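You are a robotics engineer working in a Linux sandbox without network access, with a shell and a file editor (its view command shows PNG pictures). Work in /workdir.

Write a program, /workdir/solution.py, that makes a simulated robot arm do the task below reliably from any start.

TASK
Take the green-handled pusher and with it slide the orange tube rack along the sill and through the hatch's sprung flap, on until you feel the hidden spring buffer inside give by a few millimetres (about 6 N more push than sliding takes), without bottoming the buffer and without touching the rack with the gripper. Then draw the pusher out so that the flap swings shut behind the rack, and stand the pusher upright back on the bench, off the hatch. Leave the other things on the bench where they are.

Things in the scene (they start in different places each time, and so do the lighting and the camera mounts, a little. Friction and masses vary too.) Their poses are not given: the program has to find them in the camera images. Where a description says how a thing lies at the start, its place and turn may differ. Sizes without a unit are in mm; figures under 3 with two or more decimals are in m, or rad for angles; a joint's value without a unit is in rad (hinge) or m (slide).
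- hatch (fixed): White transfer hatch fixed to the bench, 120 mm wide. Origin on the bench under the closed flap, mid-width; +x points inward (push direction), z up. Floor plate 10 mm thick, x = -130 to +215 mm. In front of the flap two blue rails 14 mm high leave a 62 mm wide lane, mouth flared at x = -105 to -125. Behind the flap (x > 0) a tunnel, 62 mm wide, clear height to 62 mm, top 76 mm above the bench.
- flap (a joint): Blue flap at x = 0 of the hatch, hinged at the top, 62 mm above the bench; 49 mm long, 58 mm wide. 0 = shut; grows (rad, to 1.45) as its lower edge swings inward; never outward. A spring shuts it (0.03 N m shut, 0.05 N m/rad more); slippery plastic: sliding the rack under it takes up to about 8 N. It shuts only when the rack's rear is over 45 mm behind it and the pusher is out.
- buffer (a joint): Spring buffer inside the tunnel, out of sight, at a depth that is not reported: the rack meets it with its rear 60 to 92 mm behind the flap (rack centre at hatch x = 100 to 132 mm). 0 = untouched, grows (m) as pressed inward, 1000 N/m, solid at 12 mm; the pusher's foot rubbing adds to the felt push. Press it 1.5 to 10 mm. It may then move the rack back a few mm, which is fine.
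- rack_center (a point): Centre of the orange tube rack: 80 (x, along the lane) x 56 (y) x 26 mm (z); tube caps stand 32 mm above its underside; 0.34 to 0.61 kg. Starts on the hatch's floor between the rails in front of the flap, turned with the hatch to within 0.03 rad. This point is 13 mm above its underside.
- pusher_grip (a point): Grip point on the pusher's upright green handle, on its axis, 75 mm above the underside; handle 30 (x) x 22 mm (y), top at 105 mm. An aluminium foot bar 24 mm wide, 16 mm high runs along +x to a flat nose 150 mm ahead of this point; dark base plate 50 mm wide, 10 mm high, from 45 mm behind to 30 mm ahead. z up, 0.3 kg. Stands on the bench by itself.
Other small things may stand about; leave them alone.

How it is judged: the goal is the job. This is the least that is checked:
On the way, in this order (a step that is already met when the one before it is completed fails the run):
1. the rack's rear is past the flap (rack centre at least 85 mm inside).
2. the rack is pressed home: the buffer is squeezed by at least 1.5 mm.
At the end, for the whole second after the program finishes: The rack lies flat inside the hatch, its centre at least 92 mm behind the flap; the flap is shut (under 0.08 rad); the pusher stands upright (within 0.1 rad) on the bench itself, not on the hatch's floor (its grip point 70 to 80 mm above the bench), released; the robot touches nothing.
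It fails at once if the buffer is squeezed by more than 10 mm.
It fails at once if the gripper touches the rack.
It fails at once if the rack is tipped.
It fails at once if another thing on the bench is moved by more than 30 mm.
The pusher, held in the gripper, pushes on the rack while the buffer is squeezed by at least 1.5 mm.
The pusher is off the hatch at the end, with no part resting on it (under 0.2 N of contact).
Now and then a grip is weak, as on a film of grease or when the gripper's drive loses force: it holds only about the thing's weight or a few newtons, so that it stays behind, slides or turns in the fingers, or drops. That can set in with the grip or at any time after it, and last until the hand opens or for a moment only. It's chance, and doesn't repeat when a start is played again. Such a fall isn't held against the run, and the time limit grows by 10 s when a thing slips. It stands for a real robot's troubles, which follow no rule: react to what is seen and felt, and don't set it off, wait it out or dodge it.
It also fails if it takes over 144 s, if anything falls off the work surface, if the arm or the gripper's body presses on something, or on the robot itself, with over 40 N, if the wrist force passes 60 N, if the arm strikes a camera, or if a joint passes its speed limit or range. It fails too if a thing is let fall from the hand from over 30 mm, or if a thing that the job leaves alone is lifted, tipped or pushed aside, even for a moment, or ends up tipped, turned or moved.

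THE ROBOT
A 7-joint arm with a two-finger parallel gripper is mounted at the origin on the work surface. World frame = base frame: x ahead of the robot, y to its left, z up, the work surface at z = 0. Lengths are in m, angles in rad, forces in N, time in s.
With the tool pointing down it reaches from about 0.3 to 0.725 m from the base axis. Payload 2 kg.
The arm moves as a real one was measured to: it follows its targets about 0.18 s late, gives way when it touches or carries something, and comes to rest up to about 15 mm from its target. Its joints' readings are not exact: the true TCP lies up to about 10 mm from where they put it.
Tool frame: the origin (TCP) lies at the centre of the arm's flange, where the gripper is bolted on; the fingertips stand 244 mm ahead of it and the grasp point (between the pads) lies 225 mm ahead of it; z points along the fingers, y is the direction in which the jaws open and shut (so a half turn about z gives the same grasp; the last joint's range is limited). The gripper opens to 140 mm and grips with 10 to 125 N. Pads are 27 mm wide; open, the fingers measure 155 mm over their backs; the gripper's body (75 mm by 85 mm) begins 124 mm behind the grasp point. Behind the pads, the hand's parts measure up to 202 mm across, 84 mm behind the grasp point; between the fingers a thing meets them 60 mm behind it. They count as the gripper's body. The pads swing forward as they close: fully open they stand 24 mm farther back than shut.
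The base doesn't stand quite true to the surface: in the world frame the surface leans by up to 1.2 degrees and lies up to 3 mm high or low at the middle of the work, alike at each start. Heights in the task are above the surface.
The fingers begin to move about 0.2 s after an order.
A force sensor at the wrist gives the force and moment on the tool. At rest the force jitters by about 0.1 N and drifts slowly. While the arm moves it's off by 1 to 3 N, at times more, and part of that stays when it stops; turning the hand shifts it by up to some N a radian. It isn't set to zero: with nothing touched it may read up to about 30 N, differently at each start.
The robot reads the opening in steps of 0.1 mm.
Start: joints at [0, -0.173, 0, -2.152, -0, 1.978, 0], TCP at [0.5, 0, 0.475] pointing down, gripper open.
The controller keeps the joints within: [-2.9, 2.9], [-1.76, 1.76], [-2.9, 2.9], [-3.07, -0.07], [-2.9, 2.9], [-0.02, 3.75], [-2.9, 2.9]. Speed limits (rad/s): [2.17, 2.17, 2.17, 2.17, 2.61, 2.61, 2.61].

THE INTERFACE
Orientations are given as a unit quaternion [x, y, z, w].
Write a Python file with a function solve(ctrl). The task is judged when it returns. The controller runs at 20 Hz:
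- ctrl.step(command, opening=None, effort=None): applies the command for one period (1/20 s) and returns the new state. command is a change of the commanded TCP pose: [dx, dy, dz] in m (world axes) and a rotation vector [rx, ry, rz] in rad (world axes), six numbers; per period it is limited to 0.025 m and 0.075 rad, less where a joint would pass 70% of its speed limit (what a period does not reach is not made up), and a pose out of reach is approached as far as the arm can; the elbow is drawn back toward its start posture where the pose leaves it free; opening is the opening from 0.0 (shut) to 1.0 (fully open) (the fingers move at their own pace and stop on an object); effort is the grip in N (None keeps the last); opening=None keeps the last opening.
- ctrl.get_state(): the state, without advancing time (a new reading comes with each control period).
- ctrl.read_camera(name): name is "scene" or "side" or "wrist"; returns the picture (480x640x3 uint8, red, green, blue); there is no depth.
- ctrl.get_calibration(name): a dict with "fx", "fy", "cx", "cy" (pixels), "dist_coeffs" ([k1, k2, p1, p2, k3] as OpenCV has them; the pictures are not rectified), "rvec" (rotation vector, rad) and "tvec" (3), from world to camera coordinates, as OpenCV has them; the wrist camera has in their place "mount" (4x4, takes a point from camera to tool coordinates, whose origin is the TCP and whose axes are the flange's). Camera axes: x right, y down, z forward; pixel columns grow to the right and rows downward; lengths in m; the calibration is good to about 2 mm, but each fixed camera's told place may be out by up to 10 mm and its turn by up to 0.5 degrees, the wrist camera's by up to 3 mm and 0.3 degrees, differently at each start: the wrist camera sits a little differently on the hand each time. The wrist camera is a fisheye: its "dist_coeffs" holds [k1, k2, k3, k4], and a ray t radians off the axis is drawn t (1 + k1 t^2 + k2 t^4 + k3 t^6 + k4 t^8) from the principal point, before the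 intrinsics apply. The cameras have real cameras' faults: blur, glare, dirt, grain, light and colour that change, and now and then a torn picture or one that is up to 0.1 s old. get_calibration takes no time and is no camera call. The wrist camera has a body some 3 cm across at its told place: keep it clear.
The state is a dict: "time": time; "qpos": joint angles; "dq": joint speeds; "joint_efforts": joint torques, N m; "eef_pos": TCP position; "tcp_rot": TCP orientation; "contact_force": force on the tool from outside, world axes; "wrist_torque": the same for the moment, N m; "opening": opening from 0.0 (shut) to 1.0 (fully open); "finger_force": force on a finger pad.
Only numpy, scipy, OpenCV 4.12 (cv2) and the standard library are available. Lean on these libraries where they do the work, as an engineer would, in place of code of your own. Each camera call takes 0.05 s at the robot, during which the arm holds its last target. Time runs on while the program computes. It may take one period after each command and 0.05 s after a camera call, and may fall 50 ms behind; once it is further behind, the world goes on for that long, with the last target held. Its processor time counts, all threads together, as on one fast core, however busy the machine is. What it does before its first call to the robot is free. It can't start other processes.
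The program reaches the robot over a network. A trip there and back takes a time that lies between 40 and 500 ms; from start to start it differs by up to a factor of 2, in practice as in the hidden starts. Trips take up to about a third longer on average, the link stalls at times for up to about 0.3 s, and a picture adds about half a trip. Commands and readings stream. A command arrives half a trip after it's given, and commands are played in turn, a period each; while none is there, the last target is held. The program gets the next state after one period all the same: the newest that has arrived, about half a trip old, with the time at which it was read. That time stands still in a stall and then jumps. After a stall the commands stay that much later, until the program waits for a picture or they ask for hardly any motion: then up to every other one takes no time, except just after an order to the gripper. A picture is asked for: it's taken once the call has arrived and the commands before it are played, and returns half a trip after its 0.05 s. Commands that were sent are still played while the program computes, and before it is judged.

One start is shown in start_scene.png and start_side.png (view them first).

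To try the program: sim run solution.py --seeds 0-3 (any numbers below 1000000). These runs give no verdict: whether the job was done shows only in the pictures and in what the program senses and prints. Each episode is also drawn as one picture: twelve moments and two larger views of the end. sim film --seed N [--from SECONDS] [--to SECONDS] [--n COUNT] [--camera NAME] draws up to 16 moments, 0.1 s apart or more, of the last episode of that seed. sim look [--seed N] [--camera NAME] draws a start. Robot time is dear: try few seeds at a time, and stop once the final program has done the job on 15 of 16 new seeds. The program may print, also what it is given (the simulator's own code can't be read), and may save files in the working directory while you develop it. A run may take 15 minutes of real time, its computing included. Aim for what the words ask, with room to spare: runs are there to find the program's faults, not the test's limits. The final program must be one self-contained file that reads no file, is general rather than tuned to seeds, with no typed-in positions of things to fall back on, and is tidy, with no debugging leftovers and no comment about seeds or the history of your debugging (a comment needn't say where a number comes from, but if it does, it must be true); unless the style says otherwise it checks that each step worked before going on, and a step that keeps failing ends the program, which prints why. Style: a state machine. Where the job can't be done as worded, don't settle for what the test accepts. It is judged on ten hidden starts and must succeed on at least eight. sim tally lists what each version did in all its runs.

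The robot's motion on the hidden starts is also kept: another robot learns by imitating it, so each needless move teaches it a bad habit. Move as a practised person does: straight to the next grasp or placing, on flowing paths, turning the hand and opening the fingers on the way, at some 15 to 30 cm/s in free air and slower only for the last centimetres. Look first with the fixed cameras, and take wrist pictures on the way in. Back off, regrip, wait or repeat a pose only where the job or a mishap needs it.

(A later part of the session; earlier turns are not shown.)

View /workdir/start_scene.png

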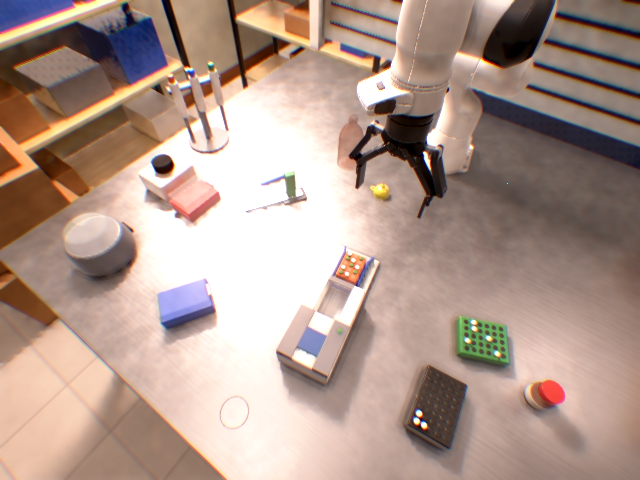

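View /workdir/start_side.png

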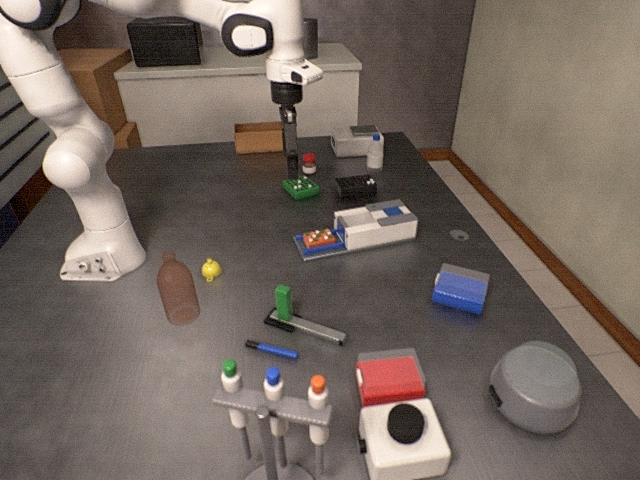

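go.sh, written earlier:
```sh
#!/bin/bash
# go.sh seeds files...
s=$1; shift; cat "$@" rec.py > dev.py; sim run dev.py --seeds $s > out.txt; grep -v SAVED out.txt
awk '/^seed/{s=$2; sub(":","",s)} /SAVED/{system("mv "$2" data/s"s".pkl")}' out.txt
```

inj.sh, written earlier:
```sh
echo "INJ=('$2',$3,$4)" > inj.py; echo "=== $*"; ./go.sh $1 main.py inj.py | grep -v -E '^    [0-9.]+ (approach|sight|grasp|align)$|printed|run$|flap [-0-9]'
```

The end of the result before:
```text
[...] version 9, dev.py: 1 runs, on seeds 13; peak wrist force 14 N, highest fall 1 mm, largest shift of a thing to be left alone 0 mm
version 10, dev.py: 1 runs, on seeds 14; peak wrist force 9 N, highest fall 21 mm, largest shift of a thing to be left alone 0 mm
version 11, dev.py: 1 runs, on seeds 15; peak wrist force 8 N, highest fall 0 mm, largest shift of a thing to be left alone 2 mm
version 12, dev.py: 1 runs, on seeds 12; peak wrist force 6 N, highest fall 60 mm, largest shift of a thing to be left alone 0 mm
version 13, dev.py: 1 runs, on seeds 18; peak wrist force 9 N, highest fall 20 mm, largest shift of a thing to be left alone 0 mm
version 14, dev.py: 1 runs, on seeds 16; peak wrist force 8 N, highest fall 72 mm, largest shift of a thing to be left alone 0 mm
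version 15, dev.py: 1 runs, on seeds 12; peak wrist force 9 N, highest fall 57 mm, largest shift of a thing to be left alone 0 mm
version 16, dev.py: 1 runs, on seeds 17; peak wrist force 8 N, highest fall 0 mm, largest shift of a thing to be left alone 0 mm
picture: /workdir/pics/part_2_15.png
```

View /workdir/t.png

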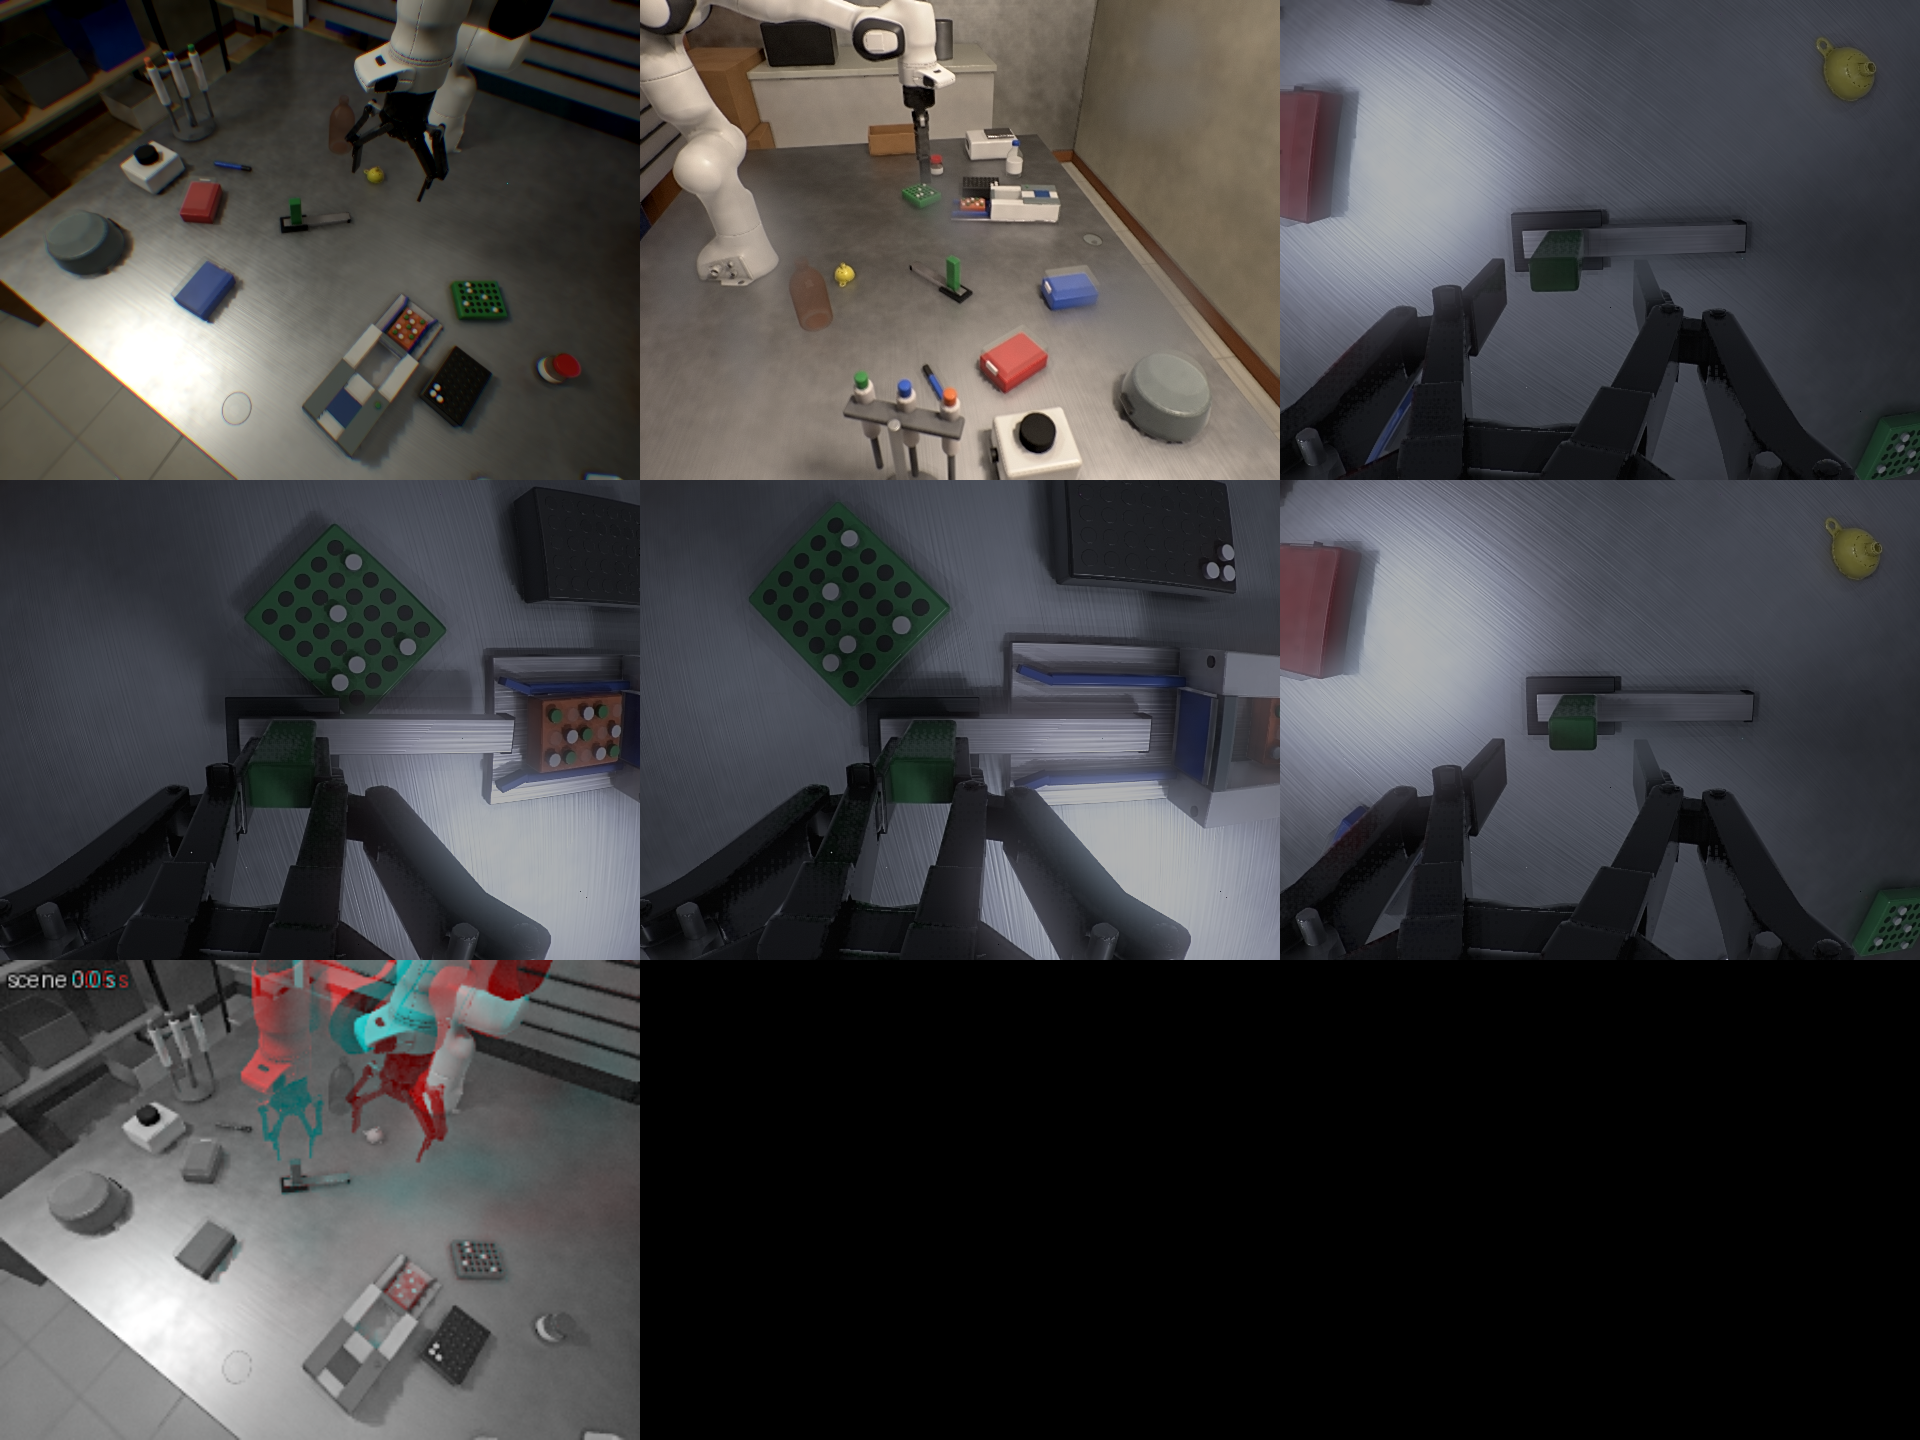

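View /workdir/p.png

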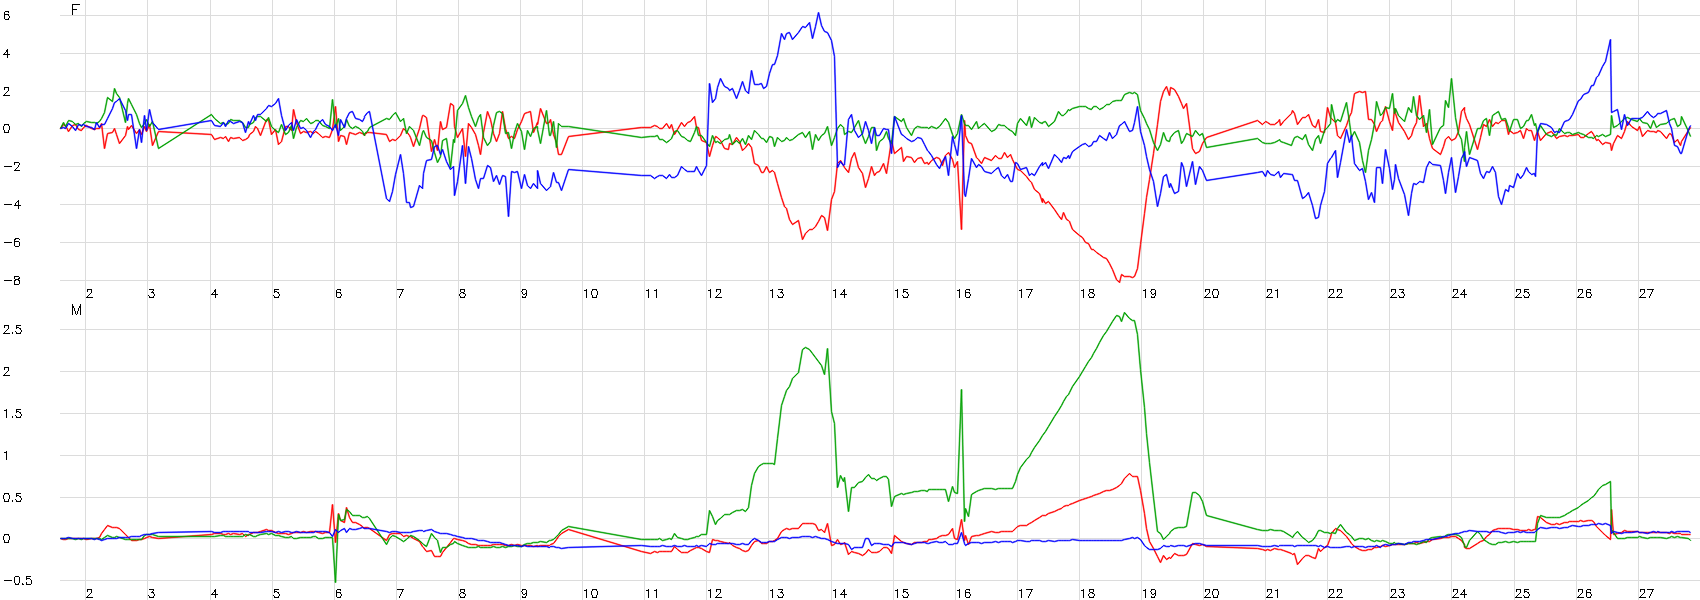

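```bash
cd /workdir; python3 - <<'E'
exec(open('main.py').read()); import off
np.set_printoptions(precision=1,suppress=True)
log,pics,N=off.load(15)
for n in [n for n in N if n[0]=='s' and 11.6<n[2]['time']<14.4][::4]:
    P=inv(n[5])@off.tool_of(n[2])@HAND@n[4];print(n[2]['time'],apply(P,(.03,.025,0))*1e3,apply(P,(.15,0,0))*1e3,n[2]['contact_force']-n[7])
s=open('main.py').read()
s=s.replace('''    def lane(self, depth, height=LANE_HEIGHT):
        """The pusher's pose in line with the lane, its nose at the given depth."""
        return self.hatch @ pose((depth - NOSE, 0, height))
''','''    def lane(self, depth, height=LANE_HEIGHT):
        """The pusher's pose in line with the lane, its nose at the given depth and height.

        While its base plate is over the open bench, its tail is raised to clear low things there.
        """
        pitch = np.interp(depth, (TAIL_UP_DEPTH, PAST_FLAP_DEPTH), (TAIL_UP_PITCH, 0))
        return self.hatch @ pose((depth, 0, height), (0, pitch, 0)) @ pose((-NOSE, 0, 0))
''')
s=s.replace("MOUTH_DEPTH, CLEAR_DEPTH, PAST_FLAP_DEPTH = -112 * MM, -50 * MM, 42 * MM","MOUTH_DEPTH, CLEAR_DEPTH, TAIL_UP_DEPTH, PAST_FLAP_DEPTH = -120 * MM, -50 * MM, -35 * MM, 42 * MM")
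s=s.replace("SLIDE_SPEED, FEEL","TAIL_UP_PITCH = 0.16\nSLIDE_SPEED, FEEL",1)
s=s.replace('''                                (self.lane(slow_from), SLIDE_SPEED), (self.lane(DEEPEST''','''                                (self.lane(max(touch, TAIL_UP_DEPTH)), SLIDE_SPEED),
                                (self.lane(slow_from), SLIDE_SPEED), (self.lane(DEEPEST''')
s=s.replace('''            self.carry((self.lifted(), LIFT_SPEED), (self.lane(MOUTH_DEPTH, CARRY_HEIGHT), FAST),
                       (self.lane(MOUTH_DEPTH, MOUTH_HEIGHT), 0.12))''','''            mouth = self.lane(MOUTH_DEPTH, MOUTH_HEIGHT)
            self.carry((aloft(self.arm.target @ self.held), LIFT_SPEED), (aloft(mouth), FAST), (mouth, 0.06))''')
s=s.replace("self.pusher_path((self.lifted(), LIFT_SPEED), (raised(self.home, CARRY_HEIGHT), FAST),","self.pusher_path((aloft(self.arm.target @ self.held), LIFT_SPEED), (aloft(self.home), FAST),")
a=s.index("    def lifted");b=s.index("    def nose");s=s[:a]+s[b:]
s=s.replace("def turn_to_lane",'''def aloft(place):
    """The level pose at carrying height straight above a place."""
    return level_pose((*place[:2, 3], CARRY_HEIGHT), yaw_of(place))


def turn_to_lane''').replace('''        here = self.arm.target
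        if here[2, 3] < CARRY_HEIGHT - 20 * MM:
            self.arm.move((level_pose((*here[:2, 3], CARRY_HEIGHT), yaw_of(here)), LIFT_SPEED))''','''        if self.arm.target[2, 3] < CARRY_HEIGHT - 20 * MM:
            self.arm.move((aloft(self.arm.target), LIFT_SPEED))''')
s=s.replace("(aloft(mouth), FAST), (mouth, 0.06))","(raised(mouth, 40 * MM), FAST), (mouth, 0.12))")
open('main.py','w').write(s)
E
./go.sh 15,5,14 main.py | grep -v -E '^    [0-9.]+ (approach|sight|grasp|align|bring)$|drawn'; python3 an.py 15 5 14; sim tally | tail -1
```

View /workdir/p.png

View /workdir/t.png

```text
11.6417 [-248.5   39.9   38.6] [-130.6    6.5   36.4] [-0.1  0.   0.5]
11.8417 [-246.3   36.8   37.2] [-128.2    4.    35.3] [-0.1  0.6  0.6]
12.05 [-242.    29.5   31.9] [-123.1   -0.2   30.8] [-1.7 -0.4  5. ]
12.225 [-236.6   26.1   31.5] [-117.2   -1.6   31.1] [-0.9 -0.3  5.3]
12.4167 [-233.3   23.6   31.1] [-113.7   -3.    30.8] [-1.1 -0.3  4.7]
12.625 [-226.5   23.6   31. ] [-106.7   -2.5   31. ] [-1.2 -0.4  4.6]
12.825 [-220.4   24.    31. ] [-100.6   -1.7   30.8] [-2.1  0.2  4.9]
13.0083 [-212.5   24.2   30.8] [-92.7  -1.5  30.1] [-2.5  0.1  5.6]
13.2083 [-200.7   23.8   30.2] [-80.8  -1.7  29. ] [-3.8 -0.2  7.7]
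13.3833 [-193.    23.6   29.5] [-73.   -1.5  27.3] [-5.3 -0.1  7.3]
13.65 [-179.4   23.6   28.2] [-59.4  -1.3  25. ] [-5.5  0.4  8.2]
13.85 [-166.2   23.9   27.4] [-46.2  -0.9  24.1] [-4.8  0.1  8.1]
14.05 [-150.    24.2   25.9] [-30.   -0.9  22.8] [-3.6  0.   6.4]
14.225 [-136.6   23.9   18.5] [-16.6  -1.   15.5] [-2.3  0.2  0.7]
seed 15: ran (30.77 s, 1.02 s of it while the program computed)
  peaks (forces smoothed over 0.04 s; joint_speed as a share of its limit): {'wrist_N': 8.3, 'joint_speed': 0.6}
  printed:
    0.0 survey
      sight [ 0.0087 -0.0124  0.0238] [ 0.5514 -0.2082  0.0043  0.0029  0.0089  2.2698] 0.69
      grasp [ 0.0015  0.0023 -0.0011 -0.0155 -0.0038 -0.0026] 0.028300000000000002 98
      hold [-0.0036  0.0009 -0.0002  0.0075 -0.0015  0.0016] 0.68 False
      hatch [ 0.0151 -0.0043  0.0499] [ 0.7245  0.1637  0.0018 -0.0001  0.0008 -0.1914] [-0.0591  0.0016  0.0159] 0.56
    10.6 push
      press 0.0788 5.3 1.5
    18.4 withdraw
      hold [-0.0004 -0.0003 -0.0053 -0.0046  0.0025 -0.0001] 0.67 False
      flap -0.018766606 0.25701794 0.24842834
    21.2 put_back
      placed [-0.0056  0.0077 -0.0013  0.0018  0.0011 -0.0121]
    26.1 release
      final [-0.0058  0.0041 -0.0022  0.0051  0.0066 -0.0113] 0.7
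    Done: the rack is pressed home, the flap is shut and the pusher stands on the bench.
seed 5: ran (28.04 s, 0.89 s of it while the program computed)
  peaks (forces smoothed over 0.04 s; joint_speed as a share of its limit): {'wrist_N': 8.77, 'joint_speed': 0.54}
  printed:
    0.0 survey
      sight [ 0.0014 -0.0058 -0.021 ] [ 0.4619 -0.2065  0.001   0.0057  0.0199  1.3548] 0.75
      grasp [ 0.0014  0.0038 -0.0002  0.0005  0.0062 -0.0073] 0.0287 98
      hold [-0.0002 -0.0009 -0.0007 -0.0012 -0.0023 -0.0034] 0.72 False
      hatch [ 0.021  -0.0075 -0.0033] [ 0.7294  0.1813 -0.0001 -0.009  -0.0022 -0.0874] [-0.0667  0.0023  0.0026] 0.7
    9.6 push
      press 0.0623 5.5 1.9
    16.6 withdraw
      hold [-0.      0.0001 -0.      0.0012 -0.0005 -0.0023] 0.71 False
      flap -0.026968919 0.5339892 0.39213187
    19.3 put_back
      placed [-0.0049  0.0023  0.0025 -0.0139  0.003  -0.0021]
    23.7 release
      final [-0.0046 -0.0005  0.0001 -0.0014  0.0078 -0.001 ] 0.77
    Done: the rack is pressed home, the flap is shut and the pusher stands on the bench.
seed 14: ran (30.46 s, 0.95 s of it while the program computed)
  peaks (forces smoothed over 0.04 s; joint_speed as a share of its limit): {'wrist_N': 8.55, 'joint_speed': 0.29}
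  printed:
    0.0 survey
      sight [ 0.0039 -0.0121 -0.012 ] [ 0.5336 -0.2794  0.0015  0.0006  0.0183  0.4179] 0.69
      grasp [-0.0032 -0.0011 -0.0005  0.0003 -0.0086 -0.0034] 0.0286 98
      hold [-0.0004  0.0017 -0.     -0.0057  0.0011 -0.0018] 0.74 False
      hatch [ 0.0246 -0.0054  0.0155] [ 0.644  -0.0578 -0.0041 -0.0007  0.0001  0.145 ] [-0.0596 -0.     -0.0272] 0.63
    10.3 push
      press 0.0816 5.4 1.6
    18.5 withdraw
      hold [-0.0002  0.0022 -0.002   0.0153  0.002   0.001 ] 0.67 False
      flap -0.0028027075 0.15269679 0.19274554
    21.4 put_back
      placed [-0.0021 -0.0063 -0.     -0.01    0.0009  0.026 ]
    25.6 release
      final [ 0.0007 -0.0027 -0.0014 -0.0018  0.007   0.0055] 0.7
    Done: the rack is pressed home, the flap is shut and the pusher stands on the bench.
3 run
version 19, dev.py: 3 runs, on seeds 5,14-15; peak wrist force 9 N, highest fall 0 mm, largest shift of a thing to be left alone 0 mm
```

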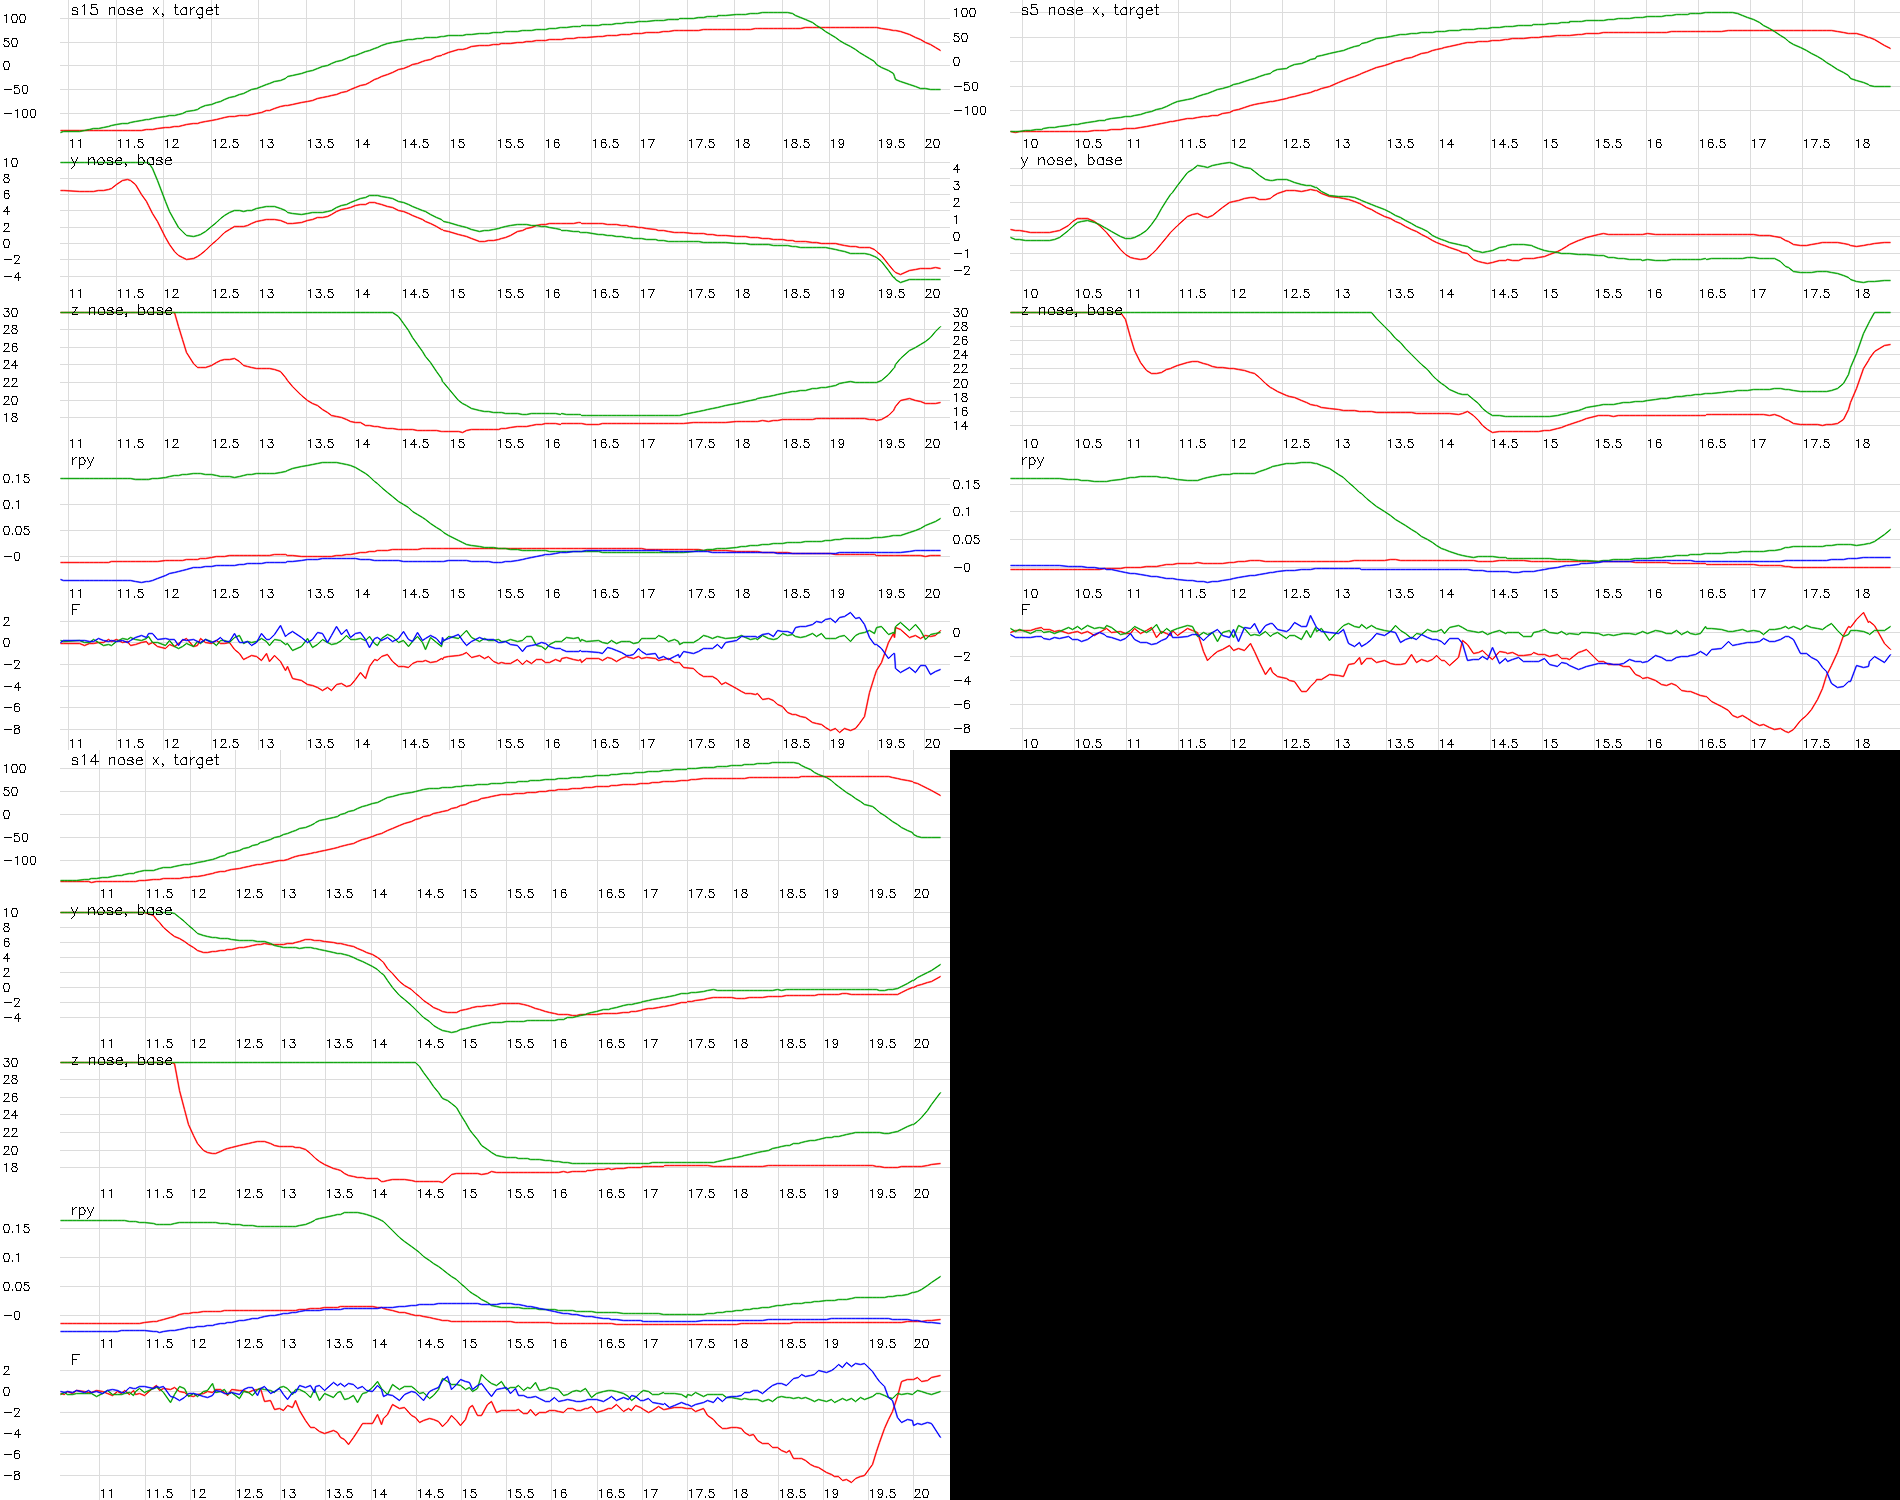

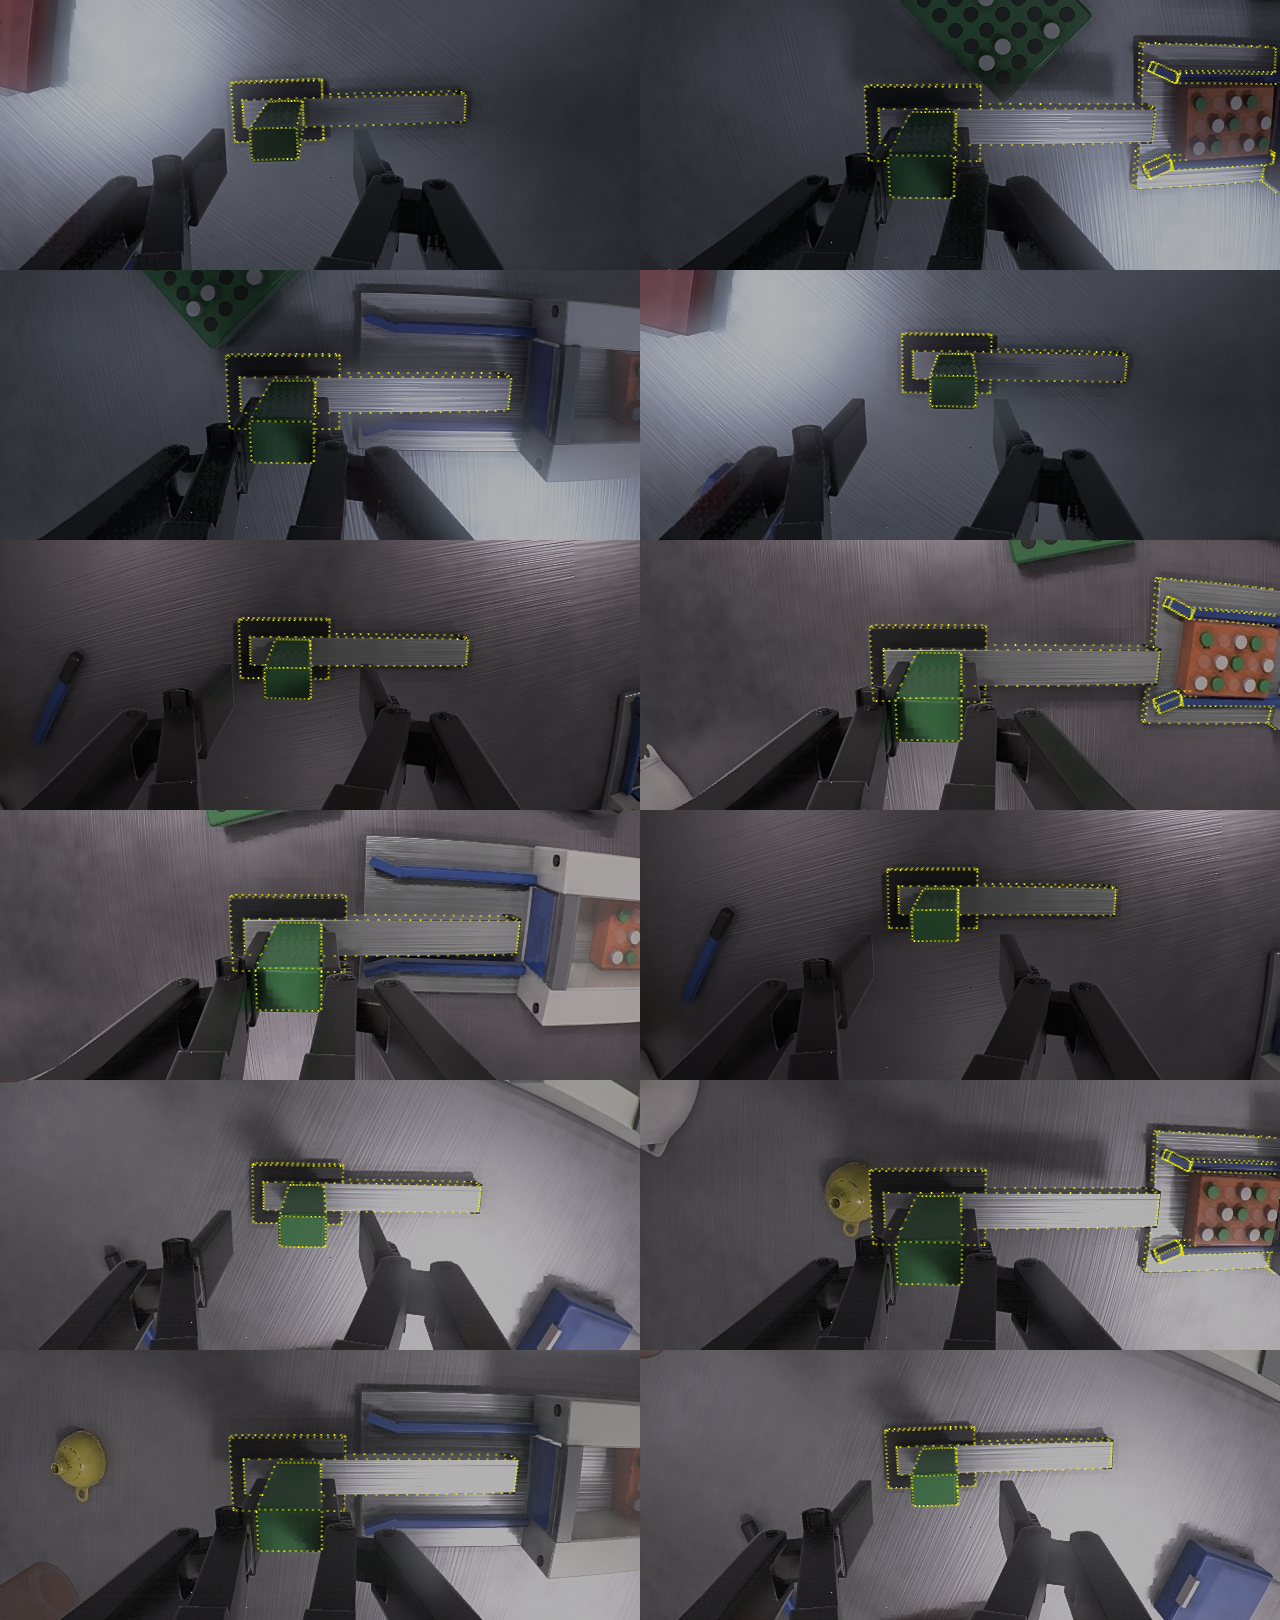

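```bash
cd /workdir; sed -i 's/= 90 \* MM, 45 \* MM, 20 \* MM, 10/= 90 * MM, 45 * MM, 23 * MM, 10/' main.py; bash inj.sh 20 push 25 5; grep -v '#D$' main.py > solution.py; awk 'length>120' solution.py; rm final.txt; sim run solution.py --seeds 200-203 | tee -a final.txt | grep -v -E 'printed|drawn'; sim tally | tail -2
```

```text
=== 20 push 25 5
seed 20: ran (40.21 s, 1.15 s of it while the program computed)
  peaks (forces smoothed over 0.04 s; joint_speed as a share of its limit): {'wrist_N': 36.98, 'joint_speed': 0.43}
    0.0 survey
      sight [ 0.0053  0.0001 -0.0165] [ 0.5367 -0.2605  0.0032  0.0103 -0.0146 -2.5439] 0.78
      grasp [ 0.0054  0.0007 -0.0013 -0.0003  0.0017  0.0023] 0.0284 98
    6.1 bring
      hold [ 0.0009 -0.0024 -0.0014 -0.0021 -0.0024 -0.0047] 0.73 False
      hatch [0.012  0.0049 0.031 ] [ 0.683  -0.0828 -0.0028 -0.0004 -0.0021  0.0116] [-0.0543 -0.0002  0.0052] 0.67
    10.5 push
    INJECT
    16.4 s: the grip gave way in the push.
    16.4 let_go
      sight [ 0.0176 -0.003   0.004 ] [ 0.5868 -0.0871  0.0151 -0.0085  0.      0.0156] 0.69
      grasp [ 0.0045 -0.002  -0.0088  0.0006 -0.0109  0.0042] 0.029300000000000003 25
    20.6 bring
      hold [ 0.0011 -0.0015 -0.0029  0.0018 -0.0066  0.0008] 0.66 False
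    22.3 push
      press 0.0745 5.2 1.6
    26.9 withdraw
      hold [ 0.0001  0.0001 -0.0007 -0.0021 -0.0019  0.0029] 0.72 False
    29.7 put_back
      placed [-0.0008 -0.0004 -0.0016 -0.005   0.001   0.0039]
    35.5 release
      final [-0.0012 -0.0021 -0.0012 -0.0013  0.0051 -0.0065] 0.78
    Done: the rack is pressed home, the flap is shut and the pusher stands on the bench.
seed 20 drawn, picture: /workdir/pics/film_72_20.png
seed 200: ran (30.61 s, 0.89 s of it while the program computed)
  peaks (forces smoothed over 0.04 s; joint_speed as a share of its limit): {'wrist_N': 7.89, 'joint_speed': 0.59}
    Done: the rack is pressed home, the flap is shut and the pusher stands on the bench.
seed 201: ran (33.69 s, 0.88 s of it while the program computed)
  peaks (forces smoothed over 0.04 s; joint_speed as a share of its limit): {'wrist_N': 8.84, 'joint_speed': 0.6}
    Done: the rack is pressed home, the flap is shut and the pusher stands on the bench.
seed 202: ran (30.12 s, 0.89 s of it while the program computed)
  peaks (forces smoothed over 0.04 s; joint_speed as a share of its limit): {'wrist_N': 8.15, 'joint_speed': 0.3}
    Done: the rack is pressed home, the flap is shut and the pusher stands on the bench.
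seed 203: ran (19.42 s, 1.37 s of it while the program computed)
  peaks (forces smoothed over 0.04 s; joint_speed as a share of its limit): {'wrist_N': 5.7, 'joint_speed': 0.56}
    10.9 s: the wrist camera does not show the hatch where expected.
    12.3 s: the wrist camera does not show the hatch where expected.
    13.6 s: the wrist camera does not show the hatch where expected.
    15.0 s: the wrist camera does not show the hatch where expected.
    16.3 s: the wrist camera does not show the hatch where expected.
    17.7 s: the wrist camera does not show the hatch where expected.
    Giving up after 6 tries at 'align': the wrist camera does not show the hatch where expected.
4 run
version 20, dev.py: 1 runs, on seeds 20; peak wrist force 37 N, highest fall 3 mm, largest shift of a thing to be left alone 0 mm
version 21, solution.py as it stands: 4 runs, on seeds 200-203; peak wrist force 9 N, highest fall 0 mm, largest shift of a thing to be left alone 0 mm
```

```bash
cd /workdir; echo "MAX_VISITS=1" > inj.py; ./go.sh 203 main.py inj.py; python3 an.py 20; python3 - <<'E'
exec(open('main.py').read()); import off
np.set_printoptions(precision=3,suppress=True,linewidth=160)
log,pics,N=off.load(203);V=[View(p[2],p[3],off.tool_of(p[4])) for p in pics];H=find_hatch(V[:2])
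h=[n[3] for n in N if n[0]=='p'][-1]
off.sheet([off.draw(V[0],[(HATCH,H)],240,2.5),off.draw(V[1],[(HATCH,H)],240,2.5),off.draw(V[3],[(HATCH_ALONE,h)],240,2.5)],3)
E
```

View /workdir/t.png

View /workdir/p.png

```text
seed 203: ran (12.74 s, 0.57 s of it while the program computed)
  peaks (forces smoothed over 0.04 s; joint_speed as a share of its limit): {'wrist_N': 5.7, 'joint_speed': 0.56}
  printed:
    0.0 survey
    1.4 approach
    3.3 sight
      sight [-0.0007 -0.0147  0.0066] [ 0.5129 -0.2219 -0.0017  0.0123 -0.0138 -2.8393] 0.72
    4.6 grasp
      grasp [ 0.0064 -0.0005 -0.0026  0.0019  0.0047  0.0118] 0.029400000000000003 35
    6.9 bring
    9.9 align
      hold [ 0.0003 -0.0014 -0.0008 -0.007   0.0008 -0.0057] 0.64 False
      hatch [ 0.0372  0.0179 -0.1203] [ 0.5598 -0.5681 -0.0018 -0.0025 -0.0005 -1.1102] [-0.0738  0.0042  0.0118] 0.17
    10.9 s: the wrist camera does not show the hatch where expected.
    Giving up after 1 tries at 'align': the wrist camera does not show the hatch where expected.
seed 203 drawn, picture: /workdir/pics/film_77_203.png
1 run
```

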